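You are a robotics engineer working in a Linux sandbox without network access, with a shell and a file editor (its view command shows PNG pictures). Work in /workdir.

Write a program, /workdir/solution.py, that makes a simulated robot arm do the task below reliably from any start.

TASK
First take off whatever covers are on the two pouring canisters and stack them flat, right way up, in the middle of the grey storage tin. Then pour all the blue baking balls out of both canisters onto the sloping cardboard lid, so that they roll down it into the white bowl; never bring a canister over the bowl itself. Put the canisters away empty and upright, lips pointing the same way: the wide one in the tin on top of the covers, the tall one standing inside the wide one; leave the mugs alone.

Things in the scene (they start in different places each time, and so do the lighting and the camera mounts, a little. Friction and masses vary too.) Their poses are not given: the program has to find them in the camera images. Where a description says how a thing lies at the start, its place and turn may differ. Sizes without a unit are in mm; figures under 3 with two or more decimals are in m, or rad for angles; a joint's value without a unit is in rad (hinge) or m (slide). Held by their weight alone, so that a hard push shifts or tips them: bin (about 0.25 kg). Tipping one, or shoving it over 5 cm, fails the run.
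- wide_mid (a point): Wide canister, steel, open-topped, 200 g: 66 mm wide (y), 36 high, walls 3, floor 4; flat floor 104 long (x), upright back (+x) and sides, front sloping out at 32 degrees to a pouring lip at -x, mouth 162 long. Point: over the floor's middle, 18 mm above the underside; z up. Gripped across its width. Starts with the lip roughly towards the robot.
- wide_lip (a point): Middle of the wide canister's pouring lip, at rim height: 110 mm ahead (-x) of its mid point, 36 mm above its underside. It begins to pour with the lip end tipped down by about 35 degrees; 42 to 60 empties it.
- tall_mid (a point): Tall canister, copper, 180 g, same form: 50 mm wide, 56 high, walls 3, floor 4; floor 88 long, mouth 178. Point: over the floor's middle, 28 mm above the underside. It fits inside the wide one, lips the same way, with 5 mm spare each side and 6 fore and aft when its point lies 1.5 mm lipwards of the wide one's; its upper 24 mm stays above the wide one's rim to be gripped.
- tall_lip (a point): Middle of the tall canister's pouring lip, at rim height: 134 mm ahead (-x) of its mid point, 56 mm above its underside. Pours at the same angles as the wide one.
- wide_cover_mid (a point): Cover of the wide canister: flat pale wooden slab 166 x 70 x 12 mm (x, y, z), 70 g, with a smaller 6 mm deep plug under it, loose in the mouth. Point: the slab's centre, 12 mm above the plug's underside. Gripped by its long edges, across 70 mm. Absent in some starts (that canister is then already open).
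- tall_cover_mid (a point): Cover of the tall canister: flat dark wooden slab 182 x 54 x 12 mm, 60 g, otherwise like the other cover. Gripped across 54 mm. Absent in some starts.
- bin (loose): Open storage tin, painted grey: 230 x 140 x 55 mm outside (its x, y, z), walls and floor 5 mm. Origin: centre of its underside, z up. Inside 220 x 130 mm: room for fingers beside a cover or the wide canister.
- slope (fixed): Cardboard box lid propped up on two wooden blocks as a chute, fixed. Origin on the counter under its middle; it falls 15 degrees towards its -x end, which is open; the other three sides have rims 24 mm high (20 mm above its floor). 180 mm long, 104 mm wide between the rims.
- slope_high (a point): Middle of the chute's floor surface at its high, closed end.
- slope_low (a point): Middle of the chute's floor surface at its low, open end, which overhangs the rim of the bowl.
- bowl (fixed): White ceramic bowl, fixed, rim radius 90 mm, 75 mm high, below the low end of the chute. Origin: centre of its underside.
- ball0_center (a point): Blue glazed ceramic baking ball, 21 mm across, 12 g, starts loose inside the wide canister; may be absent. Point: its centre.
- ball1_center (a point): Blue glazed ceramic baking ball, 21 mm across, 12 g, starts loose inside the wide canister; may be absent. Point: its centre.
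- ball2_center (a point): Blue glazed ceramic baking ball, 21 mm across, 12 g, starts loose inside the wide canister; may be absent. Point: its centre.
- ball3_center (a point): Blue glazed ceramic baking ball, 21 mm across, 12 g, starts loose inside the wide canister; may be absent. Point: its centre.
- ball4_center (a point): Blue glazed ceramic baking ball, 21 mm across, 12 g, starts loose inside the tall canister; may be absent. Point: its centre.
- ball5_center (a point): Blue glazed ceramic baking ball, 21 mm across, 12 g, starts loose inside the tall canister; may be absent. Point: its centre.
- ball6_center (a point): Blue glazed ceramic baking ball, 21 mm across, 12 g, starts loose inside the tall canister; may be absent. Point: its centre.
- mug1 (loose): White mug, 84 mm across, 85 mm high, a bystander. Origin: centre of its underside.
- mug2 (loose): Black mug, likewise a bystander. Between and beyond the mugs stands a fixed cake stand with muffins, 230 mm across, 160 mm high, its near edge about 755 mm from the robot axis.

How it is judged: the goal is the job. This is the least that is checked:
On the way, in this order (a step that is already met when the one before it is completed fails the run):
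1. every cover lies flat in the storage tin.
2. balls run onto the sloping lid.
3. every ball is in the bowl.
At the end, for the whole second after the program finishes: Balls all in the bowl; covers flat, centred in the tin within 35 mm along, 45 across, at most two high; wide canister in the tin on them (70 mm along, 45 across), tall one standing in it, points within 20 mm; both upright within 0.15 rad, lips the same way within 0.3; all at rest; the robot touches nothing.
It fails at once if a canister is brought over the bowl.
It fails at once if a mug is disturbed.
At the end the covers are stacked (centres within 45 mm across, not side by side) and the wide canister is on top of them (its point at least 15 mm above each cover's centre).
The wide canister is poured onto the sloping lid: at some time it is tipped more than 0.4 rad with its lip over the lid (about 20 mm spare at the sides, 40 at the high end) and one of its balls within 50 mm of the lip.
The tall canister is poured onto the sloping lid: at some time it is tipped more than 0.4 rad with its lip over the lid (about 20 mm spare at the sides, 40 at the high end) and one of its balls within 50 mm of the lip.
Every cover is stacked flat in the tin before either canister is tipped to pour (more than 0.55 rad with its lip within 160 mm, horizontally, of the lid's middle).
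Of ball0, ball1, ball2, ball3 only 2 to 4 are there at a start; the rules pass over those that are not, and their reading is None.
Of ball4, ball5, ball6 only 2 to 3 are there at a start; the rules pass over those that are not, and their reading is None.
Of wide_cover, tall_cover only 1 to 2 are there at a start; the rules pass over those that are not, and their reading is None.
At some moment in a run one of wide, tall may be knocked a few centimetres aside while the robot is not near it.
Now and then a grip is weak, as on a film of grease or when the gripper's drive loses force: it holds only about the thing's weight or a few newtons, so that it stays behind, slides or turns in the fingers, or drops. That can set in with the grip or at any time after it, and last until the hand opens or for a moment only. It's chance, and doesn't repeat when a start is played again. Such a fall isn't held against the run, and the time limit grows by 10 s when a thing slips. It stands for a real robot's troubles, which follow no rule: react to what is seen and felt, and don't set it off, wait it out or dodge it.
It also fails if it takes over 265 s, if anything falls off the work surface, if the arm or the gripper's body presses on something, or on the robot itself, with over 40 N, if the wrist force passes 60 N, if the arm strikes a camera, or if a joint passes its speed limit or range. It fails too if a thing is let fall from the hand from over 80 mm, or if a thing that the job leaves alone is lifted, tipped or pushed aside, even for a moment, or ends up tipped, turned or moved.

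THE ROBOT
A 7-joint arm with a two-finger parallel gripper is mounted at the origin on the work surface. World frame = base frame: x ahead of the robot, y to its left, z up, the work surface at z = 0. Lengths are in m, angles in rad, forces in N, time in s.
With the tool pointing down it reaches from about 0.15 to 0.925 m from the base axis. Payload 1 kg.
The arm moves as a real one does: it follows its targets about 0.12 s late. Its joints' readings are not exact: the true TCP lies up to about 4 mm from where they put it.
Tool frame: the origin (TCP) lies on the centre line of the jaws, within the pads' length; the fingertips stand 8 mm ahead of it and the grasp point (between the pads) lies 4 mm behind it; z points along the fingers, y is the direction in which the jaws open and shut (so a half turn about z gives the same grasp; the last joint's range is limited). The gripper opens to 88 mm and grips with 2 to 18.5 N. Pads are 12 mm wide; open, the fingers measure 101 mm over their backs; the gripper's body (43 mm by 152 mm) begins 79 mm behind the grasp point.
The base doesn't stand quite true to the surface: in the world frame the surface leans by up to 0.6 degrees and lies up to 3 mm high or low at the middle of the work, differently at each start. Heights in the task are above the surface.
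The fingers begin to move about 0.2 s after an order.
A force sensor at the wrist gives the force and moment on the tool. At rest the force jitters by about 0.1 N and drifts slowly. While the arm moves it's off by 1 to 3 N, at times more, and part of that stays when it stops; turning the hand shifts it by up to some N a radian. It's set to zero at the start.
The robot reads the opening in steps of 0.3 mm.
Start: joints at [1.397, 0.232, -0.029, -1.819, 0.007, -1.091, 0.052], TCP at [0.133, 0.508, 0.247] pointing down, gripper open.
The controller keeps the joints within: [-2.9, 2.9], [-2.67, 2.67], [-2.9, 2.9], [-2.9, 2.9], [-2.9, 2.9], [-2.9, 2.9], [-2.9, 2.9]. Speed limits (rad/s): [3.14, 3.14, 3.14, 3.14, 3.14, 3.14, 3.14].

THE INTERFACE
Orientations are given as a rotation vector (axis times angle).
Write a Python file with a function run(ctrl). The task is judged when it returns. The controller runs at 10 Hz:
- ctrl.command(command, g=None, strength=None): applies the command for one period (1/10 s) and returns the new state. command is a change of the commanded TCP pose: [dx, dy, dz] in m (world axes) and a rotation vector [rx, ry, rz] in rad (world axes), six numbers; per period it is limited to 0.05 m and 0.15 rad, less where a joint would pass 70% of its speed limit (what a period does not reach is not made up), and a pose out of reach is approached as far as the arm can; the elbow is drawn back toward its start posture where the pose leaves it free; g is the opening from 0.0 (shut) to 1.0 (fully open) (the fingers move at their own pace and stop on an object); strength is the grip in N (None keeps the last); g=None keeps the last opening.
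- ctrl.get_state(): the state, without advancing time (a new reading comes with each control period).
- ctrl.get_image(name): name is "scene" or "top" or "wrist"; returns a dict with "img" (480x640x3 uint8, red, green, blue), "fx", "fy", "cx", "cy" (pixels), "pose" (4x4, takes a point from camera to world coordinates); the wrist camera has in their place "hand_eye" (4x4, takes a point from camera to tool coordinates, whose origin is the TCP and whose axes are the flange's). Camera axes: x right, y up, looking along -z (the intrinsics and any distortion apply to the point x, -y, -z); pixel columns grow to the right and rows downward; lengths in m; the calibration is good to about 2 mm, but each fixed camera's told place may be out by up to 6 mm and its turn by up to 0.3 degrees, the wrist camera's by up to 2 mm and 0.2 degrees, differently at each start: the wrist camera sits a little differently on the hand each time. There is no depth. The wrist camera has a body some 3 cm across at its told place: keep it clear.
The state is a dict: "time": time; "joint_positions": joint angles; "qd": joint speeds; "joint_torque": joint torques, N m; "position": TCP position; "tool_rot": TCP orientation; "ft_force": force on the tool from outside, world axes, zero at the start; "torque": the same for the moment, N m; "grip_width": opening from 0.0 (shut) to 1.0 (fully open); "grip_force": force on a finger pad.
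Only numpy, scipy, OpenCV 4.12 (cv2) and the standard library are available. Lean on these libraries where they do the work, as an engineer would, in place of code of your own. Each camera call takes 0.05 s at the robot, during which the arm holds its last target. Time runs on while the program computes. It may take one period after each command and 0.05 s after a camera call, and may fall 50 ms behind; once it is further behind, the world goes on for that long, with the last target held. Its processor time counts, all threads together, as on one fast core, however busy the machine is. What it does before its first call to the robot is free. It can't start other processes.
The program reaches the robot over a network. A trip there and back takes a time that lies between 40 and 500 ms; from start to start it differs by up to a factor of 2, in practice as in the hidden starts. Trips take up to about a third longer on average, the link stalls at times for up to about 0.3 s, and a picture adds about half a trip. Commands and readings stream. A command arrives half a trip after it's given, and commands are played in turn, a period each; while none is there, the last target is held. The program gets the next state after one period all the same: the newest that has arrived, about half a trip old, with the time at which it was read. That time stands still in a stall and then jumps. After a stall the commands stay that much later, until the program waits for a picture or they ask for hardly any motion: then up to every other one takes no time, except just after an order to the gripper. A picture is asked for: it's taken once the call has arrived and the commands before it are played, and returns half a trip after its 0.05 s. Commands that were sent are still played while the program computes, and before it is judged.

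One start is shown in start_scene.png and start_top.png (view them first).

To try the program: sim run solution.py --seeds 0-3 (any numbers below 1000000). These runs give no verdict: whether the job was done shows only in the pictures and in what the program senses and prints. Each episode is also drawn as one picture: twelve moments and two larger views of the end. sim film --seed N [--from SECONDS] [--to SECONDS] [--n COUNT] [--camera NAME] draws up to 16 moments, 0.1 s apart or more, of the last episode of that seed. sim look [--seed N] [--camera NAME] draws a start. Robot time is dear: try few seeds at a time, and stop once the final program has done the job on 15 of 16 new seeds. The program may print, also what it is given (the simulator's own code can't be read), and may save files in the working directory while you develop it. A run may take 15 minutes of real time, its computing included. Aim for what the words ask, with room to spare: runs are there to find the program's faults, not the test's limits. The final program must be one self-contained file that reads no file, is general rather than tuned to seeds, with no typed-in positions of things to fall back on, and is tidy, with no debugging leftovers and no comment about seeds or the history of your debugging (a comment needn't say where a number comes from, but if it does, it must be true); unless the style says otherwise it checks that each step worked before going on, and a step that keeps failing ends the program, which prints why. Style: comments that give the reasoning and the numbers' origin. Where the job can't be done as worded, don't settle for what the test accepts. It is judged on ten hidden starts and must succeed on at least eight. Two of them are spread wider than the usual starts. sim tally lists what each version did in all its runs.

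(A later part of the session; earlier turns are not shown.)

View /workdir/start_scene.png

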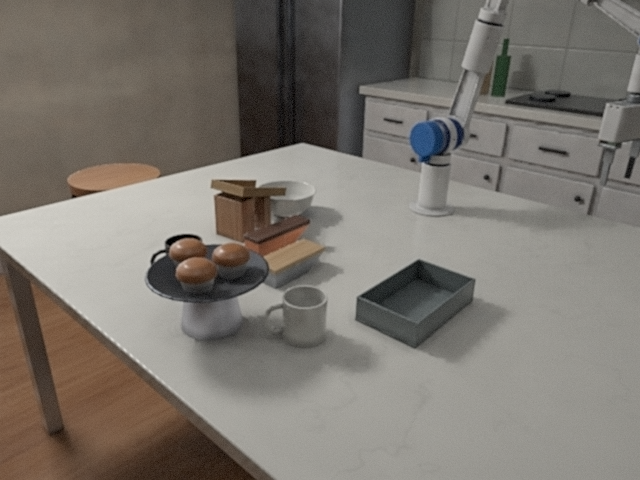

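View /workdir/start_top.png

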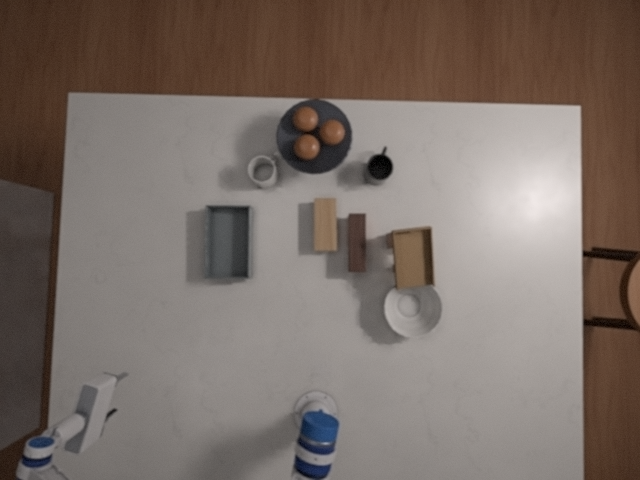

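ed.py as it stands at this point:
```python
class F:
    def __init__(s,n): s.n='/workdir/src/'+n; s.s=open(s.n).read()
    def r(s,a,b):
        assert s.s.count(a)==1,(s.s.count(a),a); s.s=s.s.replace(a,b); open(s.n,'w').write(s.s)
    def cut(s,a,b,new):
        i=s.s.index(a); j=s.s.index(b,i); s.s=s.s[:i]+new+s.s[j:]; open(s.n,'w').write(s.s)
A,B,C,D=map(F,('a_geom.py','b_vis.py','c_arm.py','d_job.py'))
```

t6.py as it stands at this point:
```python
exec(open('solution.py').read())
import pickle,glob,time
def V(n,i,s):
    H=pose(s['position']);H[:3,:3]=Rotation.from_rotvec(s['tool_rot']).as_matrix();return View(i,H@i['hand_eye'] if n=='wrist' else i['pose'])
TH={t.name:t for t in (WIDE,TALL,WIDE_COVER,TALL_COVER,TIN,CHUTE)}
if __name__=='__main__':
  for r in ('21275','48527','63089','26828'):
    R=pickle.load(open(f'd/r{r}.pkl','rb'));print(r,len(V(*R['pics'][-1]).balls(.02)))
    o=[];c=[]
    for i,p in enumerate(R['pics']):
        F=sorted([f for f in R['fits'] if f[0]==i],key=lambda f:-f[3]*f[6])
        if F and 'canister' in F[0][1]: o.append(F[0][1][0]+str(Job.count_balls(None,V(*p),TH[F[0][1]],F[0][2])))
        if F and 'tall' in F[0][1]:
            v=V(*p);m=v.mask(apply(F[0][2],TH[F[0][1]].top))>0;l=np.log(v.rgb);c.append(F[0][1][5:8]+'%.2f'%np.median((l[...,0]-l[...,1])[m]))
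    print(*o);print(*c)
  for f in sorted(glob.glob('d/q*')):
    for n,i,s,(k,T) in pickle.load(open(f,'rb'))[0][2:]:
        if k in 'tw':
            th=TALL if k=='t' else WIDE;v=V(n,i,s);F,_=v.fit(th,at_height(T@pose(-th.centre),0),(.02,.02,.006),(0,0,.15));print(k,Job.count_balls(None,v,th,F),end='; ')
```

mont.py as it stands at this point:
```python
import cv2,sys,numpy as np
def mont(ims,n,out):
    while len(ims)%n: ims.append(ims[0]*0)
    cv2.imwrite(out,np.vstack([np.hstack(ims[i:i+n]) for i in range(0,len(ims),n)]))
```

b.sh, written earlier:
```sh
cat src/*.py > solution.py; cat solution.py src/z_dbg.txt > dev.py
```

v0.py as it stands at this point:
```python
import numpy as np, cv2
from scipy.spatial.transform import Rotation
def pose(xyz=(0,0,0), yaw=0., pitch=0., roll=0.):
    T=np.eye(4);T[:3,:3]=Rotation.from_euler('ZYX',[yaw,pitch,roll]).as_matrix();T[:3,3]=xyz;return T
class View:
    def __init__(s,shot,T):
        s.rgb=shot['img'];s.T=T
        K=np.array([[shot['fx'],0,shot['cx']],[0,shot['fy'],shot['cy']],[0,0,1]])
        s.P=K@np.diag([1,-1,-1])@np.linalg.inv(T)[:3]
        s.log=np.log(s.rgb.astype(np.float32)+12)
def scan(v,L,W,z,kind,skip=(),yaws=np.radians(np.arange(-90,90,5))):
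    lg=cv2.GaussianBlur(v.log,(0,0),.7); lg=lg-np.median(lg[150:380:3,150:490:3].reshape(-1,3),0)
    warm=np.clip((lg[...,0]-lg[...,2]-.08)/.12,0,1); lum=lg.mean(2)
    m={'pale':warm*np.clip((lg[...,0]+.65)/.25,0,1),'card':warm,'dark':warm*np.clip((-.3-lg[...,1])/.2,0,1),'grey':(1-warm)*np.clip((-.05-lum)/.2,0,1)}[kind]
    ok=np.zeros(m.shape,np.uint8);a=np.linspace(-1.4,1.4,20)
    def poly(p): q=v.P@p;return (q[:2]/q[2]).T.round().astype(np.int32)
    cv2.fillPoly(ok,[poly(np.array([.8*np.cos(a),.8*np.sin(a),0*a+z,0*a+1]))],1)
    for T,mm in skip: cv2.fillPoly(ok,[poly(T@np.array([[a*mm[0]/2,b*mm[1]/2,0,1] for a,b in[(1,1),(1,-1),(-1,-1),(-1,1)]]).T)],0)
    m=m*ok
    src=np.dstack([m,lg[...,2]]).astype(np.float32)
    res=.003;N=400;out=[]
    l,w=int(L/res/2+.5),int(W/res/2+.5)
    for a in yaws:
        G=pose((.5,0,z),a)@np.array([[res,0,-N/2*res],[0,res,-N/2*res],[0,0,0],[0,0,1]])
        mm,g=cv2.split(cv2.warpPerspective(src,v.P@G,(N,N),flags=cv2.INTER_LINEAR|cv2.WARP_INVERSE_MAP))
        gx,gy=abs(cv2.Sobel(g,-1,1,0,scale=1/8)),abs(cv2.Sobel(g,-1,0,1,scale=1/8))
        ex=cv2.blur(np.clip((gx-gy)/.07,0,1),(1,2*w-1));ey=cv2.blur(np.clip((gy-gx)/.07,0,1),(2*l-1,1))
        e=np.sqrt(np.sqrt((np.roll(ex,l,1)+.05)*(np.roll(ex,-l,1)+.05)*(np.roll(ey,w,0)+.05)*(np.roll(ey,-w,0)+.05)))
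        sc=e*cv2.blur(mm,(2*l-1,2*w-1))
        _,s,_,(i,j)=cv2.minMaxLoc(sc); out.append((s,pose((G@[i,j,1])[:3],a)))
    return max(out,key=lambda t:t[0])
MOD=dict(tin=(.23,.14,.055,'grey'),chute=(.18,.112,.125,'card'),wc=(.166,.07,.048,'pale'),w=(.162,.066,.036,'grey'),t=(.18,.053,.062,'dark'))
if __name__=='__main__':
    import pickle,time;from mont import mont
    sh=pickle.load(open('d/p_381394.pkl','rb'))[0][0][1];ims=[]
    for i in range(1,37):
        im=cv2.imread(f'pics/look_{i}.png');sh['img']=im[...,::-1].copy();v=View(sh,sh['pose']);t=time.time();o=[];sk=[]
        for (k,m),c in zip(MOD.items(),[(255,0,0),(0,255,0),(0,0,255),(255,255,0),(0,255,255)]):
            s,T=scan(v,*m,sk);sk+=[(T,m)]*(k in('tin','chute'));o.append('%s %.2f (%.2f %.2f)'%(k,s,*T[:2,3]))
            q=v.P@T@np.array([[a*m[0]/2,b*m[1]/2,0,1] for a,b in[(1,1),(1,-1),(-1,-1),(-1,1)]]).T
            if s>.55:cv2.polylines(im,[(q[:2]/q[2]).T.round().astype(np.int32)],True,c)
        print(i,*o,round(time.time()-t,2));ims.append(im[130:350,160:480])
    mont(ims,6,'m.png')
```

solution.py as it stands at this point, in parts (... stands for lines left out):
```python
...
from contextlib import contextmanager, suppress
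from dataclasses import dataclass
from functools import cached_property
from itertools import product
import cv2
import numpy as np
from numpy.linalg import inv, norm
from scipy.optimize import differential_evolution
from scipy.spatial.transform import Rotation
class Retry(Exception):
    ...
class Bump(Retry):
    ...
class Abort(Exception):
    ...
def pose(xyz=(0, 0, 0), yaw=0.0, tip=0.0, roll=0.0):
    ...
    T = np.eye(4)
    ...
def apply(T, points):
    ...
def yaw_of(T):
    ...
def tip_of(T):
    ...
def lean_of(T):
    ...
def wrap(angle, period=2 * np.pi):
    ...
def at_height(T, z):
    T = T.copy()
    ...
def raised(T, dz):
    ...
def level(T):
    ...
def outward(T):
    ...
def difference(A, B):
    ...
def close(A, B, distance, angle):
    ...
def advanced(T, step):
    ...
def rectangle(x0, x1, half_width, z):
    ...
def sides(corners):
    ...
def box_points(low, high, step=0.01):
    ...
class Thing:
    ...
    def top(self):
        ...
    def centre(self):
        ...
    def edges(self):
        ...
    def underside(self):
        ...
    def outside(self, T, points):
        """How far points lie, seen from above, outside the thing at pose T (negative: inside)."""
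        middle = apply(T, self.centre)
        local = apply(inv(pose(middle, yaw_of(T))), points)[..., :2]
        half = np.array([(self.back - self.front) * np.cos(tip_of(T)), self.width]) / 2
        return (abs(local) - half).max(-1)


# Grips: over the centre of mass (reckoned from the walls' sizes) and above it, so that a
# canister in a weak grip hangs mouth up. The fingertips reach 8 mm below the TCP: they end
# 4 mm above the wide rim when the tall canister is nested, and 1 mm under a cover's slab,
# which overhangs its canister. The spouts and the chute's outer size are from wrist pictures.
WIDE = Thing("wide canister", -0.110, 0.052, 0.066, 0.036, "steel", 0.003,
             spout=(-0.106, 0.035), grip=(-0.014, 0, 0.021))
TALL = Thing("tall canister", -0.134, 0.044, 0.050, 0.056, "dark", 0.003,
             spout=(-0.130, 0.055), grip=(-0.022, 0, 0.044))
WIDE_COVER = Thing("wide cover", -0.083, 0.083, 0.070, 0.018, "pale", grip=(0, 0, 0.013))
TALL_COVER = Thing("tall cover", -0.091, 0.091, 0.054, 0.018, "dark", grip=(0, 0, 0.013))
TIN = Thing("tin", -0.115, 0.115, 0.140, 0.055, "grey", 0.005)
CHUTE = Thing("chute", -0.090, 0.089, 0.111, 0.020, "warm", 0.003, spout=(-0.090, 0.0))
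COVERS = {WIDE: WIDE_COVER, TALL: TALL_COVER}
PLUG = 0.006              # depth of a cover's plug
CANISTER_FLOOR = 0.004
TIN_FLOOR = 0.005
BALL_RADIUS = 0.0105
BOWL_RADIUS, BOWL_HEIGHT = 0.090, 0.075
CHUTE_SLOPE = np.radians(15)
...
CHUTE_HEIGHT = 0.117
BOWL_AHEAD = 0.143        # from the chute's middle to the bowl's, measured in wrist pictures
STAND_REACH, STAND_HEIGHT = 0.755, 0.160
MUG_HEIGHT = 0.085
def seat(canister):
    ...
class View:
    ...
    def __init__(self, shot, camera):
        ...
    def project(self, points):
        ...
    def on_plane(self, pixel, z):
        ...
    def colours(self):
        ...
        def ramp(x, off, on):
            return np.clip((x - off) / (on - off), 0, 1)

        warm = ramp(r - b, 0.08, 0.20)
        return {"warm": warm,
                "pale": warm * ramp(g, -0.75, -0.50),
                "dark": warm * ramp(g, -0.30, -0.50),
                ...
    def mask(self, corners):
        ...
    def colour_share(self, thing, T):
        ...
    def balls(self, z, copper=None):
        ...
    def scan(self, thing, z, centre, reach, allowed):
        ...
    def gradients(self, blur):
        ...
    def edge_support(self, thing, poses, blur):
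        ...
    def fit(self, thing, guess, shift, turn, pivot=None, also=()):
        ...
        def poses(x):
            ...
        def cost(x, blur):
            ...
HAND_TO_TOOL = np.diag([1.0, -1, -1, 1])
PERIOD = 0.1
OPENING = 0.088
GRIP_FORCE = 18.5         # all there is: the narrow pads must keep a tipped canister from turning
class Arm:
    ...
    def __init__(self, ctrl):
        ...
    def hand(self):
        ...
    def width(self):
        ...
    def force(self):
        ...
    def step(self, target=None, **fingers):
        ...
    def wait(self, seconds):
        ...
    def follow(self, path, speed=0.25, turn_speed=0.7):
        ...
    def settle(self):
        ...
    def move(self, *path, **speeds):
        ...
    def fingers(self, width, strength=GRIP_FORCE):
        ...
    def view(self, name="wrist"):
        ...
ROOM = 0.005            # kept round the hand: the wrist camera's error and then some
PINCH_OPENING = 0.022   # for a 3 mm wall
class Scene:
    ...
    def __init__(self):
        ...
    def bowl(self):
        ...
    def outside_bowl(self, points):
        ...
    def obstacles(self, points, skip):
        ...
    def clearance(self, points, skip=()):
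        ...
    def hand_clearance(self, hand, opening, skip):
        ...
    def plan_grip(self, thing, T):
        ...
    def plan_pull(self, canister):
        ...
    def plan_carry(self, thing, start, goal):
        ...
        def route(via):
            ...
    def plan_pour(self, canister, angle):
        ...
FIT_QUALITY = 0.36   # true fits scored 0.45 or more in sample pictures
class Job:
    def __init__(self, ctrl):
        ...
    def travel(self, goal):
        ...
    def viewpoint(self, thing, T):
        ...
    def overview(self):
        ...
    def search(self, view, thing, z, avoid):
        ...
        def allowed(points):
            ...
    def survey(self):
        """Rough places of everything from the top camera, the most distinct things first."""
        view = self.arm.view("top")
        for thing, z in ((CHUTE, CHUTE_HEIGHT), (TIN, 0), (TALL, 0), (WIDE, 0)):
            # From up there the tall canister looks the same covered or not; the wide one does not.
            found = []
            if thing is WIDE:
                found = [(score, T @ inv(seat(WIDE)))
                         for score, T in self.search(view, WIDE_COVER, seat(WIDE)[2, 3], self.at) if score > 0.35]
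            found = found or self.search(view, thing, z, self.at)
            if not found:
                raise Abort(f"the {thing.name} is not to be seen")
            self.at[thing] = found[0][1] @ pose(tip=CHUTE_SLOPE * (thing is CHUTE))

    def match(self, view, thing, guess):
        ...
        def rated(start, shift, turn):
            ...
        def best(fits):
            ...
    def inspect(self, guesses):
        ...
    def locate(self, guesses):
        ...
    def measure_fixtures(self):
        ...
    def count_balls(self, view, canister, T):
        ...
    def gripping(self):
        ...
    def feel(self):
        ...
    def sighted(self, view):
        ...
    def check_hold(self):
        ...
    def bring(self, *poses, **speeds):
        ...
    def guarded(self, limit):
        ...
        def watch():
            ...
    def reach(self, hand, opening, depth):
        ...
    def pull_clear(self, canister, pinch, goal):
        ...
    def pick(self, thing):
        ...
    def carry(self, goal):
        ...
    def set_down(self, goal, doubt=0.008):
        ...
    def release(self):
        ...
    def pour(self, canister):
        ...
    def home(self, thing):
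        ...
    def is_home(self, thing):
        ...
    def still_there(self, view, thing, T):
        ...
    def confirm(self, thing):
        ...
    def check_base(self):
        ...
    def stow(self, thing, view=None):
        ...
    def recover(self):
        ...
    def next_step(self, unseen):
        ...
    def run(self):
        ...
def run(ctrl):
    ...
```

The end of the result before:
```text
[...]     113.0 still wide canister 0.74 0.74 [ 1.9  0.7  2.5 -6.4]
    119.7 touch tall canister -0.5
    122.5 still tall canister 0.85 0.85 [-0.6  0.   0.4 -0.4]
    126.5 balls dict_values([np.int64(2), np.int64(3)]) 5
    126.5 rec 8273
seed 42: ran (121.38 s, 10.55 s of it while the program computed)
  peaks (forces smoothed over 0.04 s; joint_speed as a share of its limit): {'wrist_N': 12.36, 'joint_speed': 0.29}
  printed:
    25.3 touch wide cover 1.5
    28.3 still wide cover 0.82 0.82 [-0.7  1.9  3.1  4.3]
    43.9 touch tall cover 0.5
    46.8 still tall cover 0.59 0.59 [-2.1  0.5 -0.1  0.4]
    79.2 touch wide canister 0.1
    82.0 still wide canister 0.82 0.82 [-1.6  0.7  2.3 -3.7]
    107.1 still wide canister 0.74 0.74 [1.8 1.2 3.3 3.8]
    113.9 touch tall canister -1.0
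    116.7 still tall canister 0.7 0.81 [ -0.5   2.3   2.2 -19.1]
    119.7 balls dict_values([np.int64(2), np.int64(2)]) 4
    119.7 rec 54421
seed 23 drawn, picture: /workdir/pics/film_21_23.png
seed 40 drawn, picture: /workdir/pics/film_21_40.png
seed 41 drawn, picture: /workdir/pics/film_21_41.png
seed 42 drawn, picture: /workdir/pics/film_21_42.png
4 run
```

```bash
cd /workdir; python3 - <<'E'
from ed import *
B.r('''"dark": warm * ramp(g, -0.30, -0.50),''','''"dark": warm * ramp(g, -0.20, -0.40) * ramp(r - g, 0.42, 0.28),
                "copper": warm * ramp(r - g, 0.20, 0.34),''')
A.r('0.056, "dark"','0.056, "copper"')
D.cut("            # From up there","            if not found:",'''            found = self.search(view, thing, z, self.at)
            if thing in COVERS:
                # Any shadow can pass for steel, so a fair match of the pale cover beats one of that.
                covered = self.search(view, COVERS[thing], seat(thing)[2, 3], self.at)
                found += [(score + (thing is WIDE and score > 0.35), T @ inv(seat(thing))) for score, T in covered]
''')
D.r("found[0][1] @ pose(tip","max(found, key=lambda item: item[0])[1] @ pose(tip")
E
sh b.sh; cat > t7.py <<'E'
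from t6 import *
from mont import mont
for f in glob.glob('d/r*'):
    R=pickle.load(open(f,'rb'));c=[]
    for i,p in enumerate(R['pics']):
        F=sorted([f for f in R['fits'] if f[0]==i],key=lambda f:-f[3]*f[6])
        if F and 'tall' in F[0][1] and len(c)<12:
            v=V(*p);m=v.mask(apply(F[0][2],TH[F[0][1]].top));c.append(F[0][1][5:8]+'%.1f/%.1f'%tuple(cv2.mean(v.colours[k],m)[0] for k in('dark','copper')))
    print(*c)
sh=R['pics'][0][1];ims=[]
for i in range(1,37):
    im=cv2.imread(f'pics/look_{i}.png');sh['img']=im[...,::-1].copy();v=View(sh,sh['pose'])
    j=Job.__new__(Job);j.at={};j.arm=type('a',(),dict(view=lambda s,n:v))();j.survey()
    for (t,T),c in zip(j.at.items(),[(0,255,0),(255,0,0),(0,255,255),(255,255,0)]):cv2.polylines(im,[v.project(apply(T,t.top)).round().astype(np.int32)],True,c)
    ims.append(im[130:340,140:500])
mont(ims,5,'m.png')
E
python3 t7.py
cat > inj.py <<'E'
import sys,os
open('inj.txt','w').write('''
_SPEC=%s
_armed=[];_cnt={}
def _hook(m):
    f=getattr(Job,m)
    def g(self,*a,**k):
        key=(m,self.held.name if self.held else a[0].name);_cnt[key]=_cnt.get(key,0)+1
        for mm,n,c,d,kind in _SPEC:
            if (mm,n)==key and c==_cnt[key]:_armed.append([d,kind])
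        return f(self,*a,**k)
    setattr(Job,m,g)
for _m in {s[0] for s in _SPEC}:_hook(_m)
def _inject(s,a,k):
    for e in _armed:
        e[0]-=1
        if e[0]==0:
            print('INJECT',e[1]);k=dict(k,strength=2) if e[1]=='weak' else dict(k,g=min(1,s.c.get_state()['grip_width']+.04))
        if e[0]==-4 and e[1]=='drop' and 'g' not in k:k=dict(k,g=0)
    return a,k
'''%sys.argv[2])
os.system('sh b.sh inj.txt; cp dev.py dev_%s.py; sh b.sh'%sys.argv[1])
E
python3 inj.py a "[('carry','wide cover',1,14,'drop'),('carry','tall cover',1,4,'drop'),('carry','wide canister',1,3,'weak'),('pour','tall canister',1,35,'weak')]"
python3 inj.py b "[('carry','wide canister',1,9,'drop'),('carry','tall canister',2,16,'drop')]"
sim run dev_a.py --seeds 41,42 | grep -v "still\|touch"; sim run dev_b.py --seeds 1,40 | grep -v "still\|touch"
```

View /workdir/m.png

```text
cov0.9/0.0 cov0.9/0.0 cov0.9/0.0 cov1.0/0.0 cov1.0/0.0 can0.6/0.6 can0.3/0.8 can0.3/0.8 can0.3/0.8 can0.2/0.9 can0.2/0.9 can0.2/0.9
can0.2/0.8 can0.2/0.8 can0.2/0.8 can0.2/0.8 can0.2/0.8 can0.2/0.8 can0.1/1.0 can0.1/0.9 can0.2/1.0 can0.2/0.9
can0.2/0.7 can0.2/0.8 can0.2/0.8 can0.2/0.9 can0.2/0.9 can0.1/0.9 can0.1/1.0 can0.1/0.9 can0.1/0.9 can0.2/0.9
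cov0.7/0.0 cov0.7/0.0 cov0.7/0.0 cov0.8/0.0 cov0.9/0.0 can0.4/0.7 can0.7/0.6 can0.3/0.8 can0.3/0.8 can0.3/0.8 can0.2/0.9 can0.2/0.9
cov1.0/0.0 cov1.0/0.0 cov1.0/0.0 cov1.0/0.0 cov1.0/0.0 can0.2/0.8 can0.2/0.8 can0.2/0.8 can0.2/0.8 can0.1/0.9 can0.1/1.0 can0.1/1.0
cov1.0/0.1 cov1.0/0.1 cov1.0/0.1 cov1.0/0.0 cov1.0/0.0 can0.2/0.8 can0.1/0.9 can0.1/0.9 can0.1/0.8 can0.1/0.9 can0.1/0.9 can0.1/1.0
cov1.0/0.1 cov1.0/0.1 cov1.0/0.1 cov1.0/0.1 cov1.0/0.1 cov1.0/0.1 can0.2/0.8 can0.1/0.9 can0.1/0.9 can0.1/0.9 can0.1/1.0 can0.1/1.0
seed 41: ran (181.06 s, 68.38 s of it while the program computed)
  peaks (forces smoothed over 0.04 s; joint_speed as a share of its limit): {'wrist_N': 7.33, 'joint_speed': 0.19}
  printed:
    22.5 INJECT drop
    23.4 Trouble: the wide cover has left the fingers.
    30.0 room wide cover 0.0047 [0. 0. 0. 0. 0. 0.]
    58.4 INJECT drop
    59.3 Trouble: the tall cover has left the fingers.
    78.9 Trouble: the tall cover is not to be found.
    103.6 Trouble: the tall cover is not to be found.
    127.9 Trouble: the tall cover is not to be found.
    152.3 Trouble: the tall cover is not to be found.
    177.1 Trouble: the tall cover is not to be found.
    179.6 Stopping: too much went wrong, and last the tall cover is not to be found.
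    179.6 rec 8273
seed 42: ran (110.94 s, 24.06 s of it while the program computed)
  peaks (forces smoothed over 0.04 s; joint_speed as a share of its limit): {'wrist_N': 9.47, 'joint_speed': 0.24}
  printed:
    18.9 INJECT drop
    19.9 Trouble: the wide cover has left the fingers.
    22.9 room wide cover 0.0069 [0.029 0.007 0.    0.    0.    0.   ]
    49.2 INJECT drop
    50.3 Trouble: the tall cover has left the fingers.
    72.8 Trouble: the fingers closed to 50 mm on the tall cover.
    81.7 Trouble: the fingers closed to 50 mm on the tall cover.
    90.5 Trouble: the fingers closed to 50 mm on the tall cover.
    99.6 Trouble: the fingers closed to 50 mm on the tall cover.
    108.7 Trouble: the fingers closed to 50 mm on the tall cover.
    109.4 Stopping: too much went wrong, and last the fingers closed to 50 mm on the tall cover.
    109.4 rec 54421
seed 41 drawn, picture: /workdir/pics/film_23_41.png
seed 42 drawn, picture: /workdir/pics/film_23_42.png
2 run
seed 1: stopped at 275.01 s: out of time (275.01 s, 102.05 s of it while the program computed)
  peaks (forces smoothed over 0.04 s; joint_speed as a share of its limit): {'wrist_N': 8.93, 'joint_speed': 0.39}
  printed:
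    Traceback (most recent call last):
      File "/workdir/dev_b.py", line 1017, in run
        self.next_step(unseen)
        ~~~~~~~~~~~~~~^^^^^^^^
      File "/workdir/dev_b.py", line 1006, in next_step
        self.stow(thing, view)
        ~~~~~~~~~^^^^^^^^^^^^^
      File "/workdir/dev_b.py", line 952, in stow
        view = view or self.locate({thing: self.at[thing]})[1]
                       ~~~~~~~~~~~^^^^^^^^^^^^^^^^^^^^^^^^^
      File "/workdir/dev_b.py", line 739, in locate
        raise Retry(f"the {next(iter(guesses)).name} is not to be found")
    program.Retry: the tall canister is not to be found
    
    During handling of the above exception, another exception occurred:
    
    Traceback (most recent call last):
      File "/workdir/dev_b.py", line 1056, in run
        try:_run(c)
            ~~~~^^^
      File "/workdir/dev_b.py", line 1031, in run
        Job(ctrl).run()
        ~~~~~~~~~~~~~^^
      File "/workdir/dev_b.py", line 1021, in run
        self.recover()
        ~~~~~~~~~~~~^^
      File "/workdir/dev_b.py", line 988, in recover
        self.arm.fingers(OPENING)
        ~~~~~~~~~~~~~~~~^^^^^^^^^
      File "/workdir/dev_b.py", line 465, in fingers
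        self.step(g=width / OPENING, strength=strength)
        ~~~~~~~~~^^^^^^^^^^^^^^^^^^^^^^^^^^^^^^^^^^^^^^
      File "/workdir/dev_b.py", line 417, in step
        self.state = self.ctrl.command(difference(self.target, target), **fingers)
                     ~~~~~~~~~~~~~~~~~^^^^^^^^^^^^^^^^^^^^^^^^^^^^^^^^^^^^^^^^^^^^
      File "/workdir/dev_b.py", line 1050, in command
        r=s.c.command(*a,**k);_REC['log'].append(r);_now[0]=r['time'];return r
    Over: ended
    
    During handling of the above exception, another exception occurred:
    
    Traceback (most recent call last):
      File "/workdir/dev_b.py", line 1059, in run
        _pk.dump(_REC,open('d/r%s.pkl'%i,'wb'))
        ~~~~~~~~^^^^^^^^^^^^^^^^^^^^^^^^^^^^^^^
    OSError: [Errno 27] File too large
    57.3 INJECT drop
    58.1 Trouble: the wide canister has left the fingers.
    74.2 sight wide canister 0.3 0.41 [ 1.  -0.  -1.6] -0.16
    74.2 Trouble: the wide canister has shifted in the fingers.
    140.6 INJECT drop
    141.4 Trouble: the tall canister has left the fingers.
    184.1 Trouble: the tall canister is not to be found.
    229.5 Trouble: the tall canister is not to be found.
    274.0 Trouble: the tall canister is not to be found.
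    274.0 rec 48527
seed 40: ran (159.02 s, 27.02 s of it while the program computed)
  peaks (forces smoothed over 0.04 s; joint_speed as a share of its limit): {'wrist_N': 10.54, 'joint_speed': 0.25}
  printed:
    43.3 sight wide canister 0.27 0.46 [  1.4   0.1 -18.2] -0.0
    43.3 Trouble: the wide canister has shifted in the fingers.
    47.8 room wide canister 0.0039 [0. 0. 0. 0. 0. 0.]
    58.8 INJECT drop
    59.7 Trouble: the wide canister has left the fingers.
    67.5 room wide canister 0.0076 [-0.005  0.003  0.     0.     0.     0.   ]
    125.5 INJECT drop
    126.5 Trouble: the tall canister has left the fingers.
    157.3 balls dict_values([np.int64(3), np.int64(3)]) 6
    157.3 rec 2275
seed 1 drawn, picture: /workdir/pics/film_25_1.png
seed 40 drawn, picture: /workdir/pics/film_25_40.png
2 run
```

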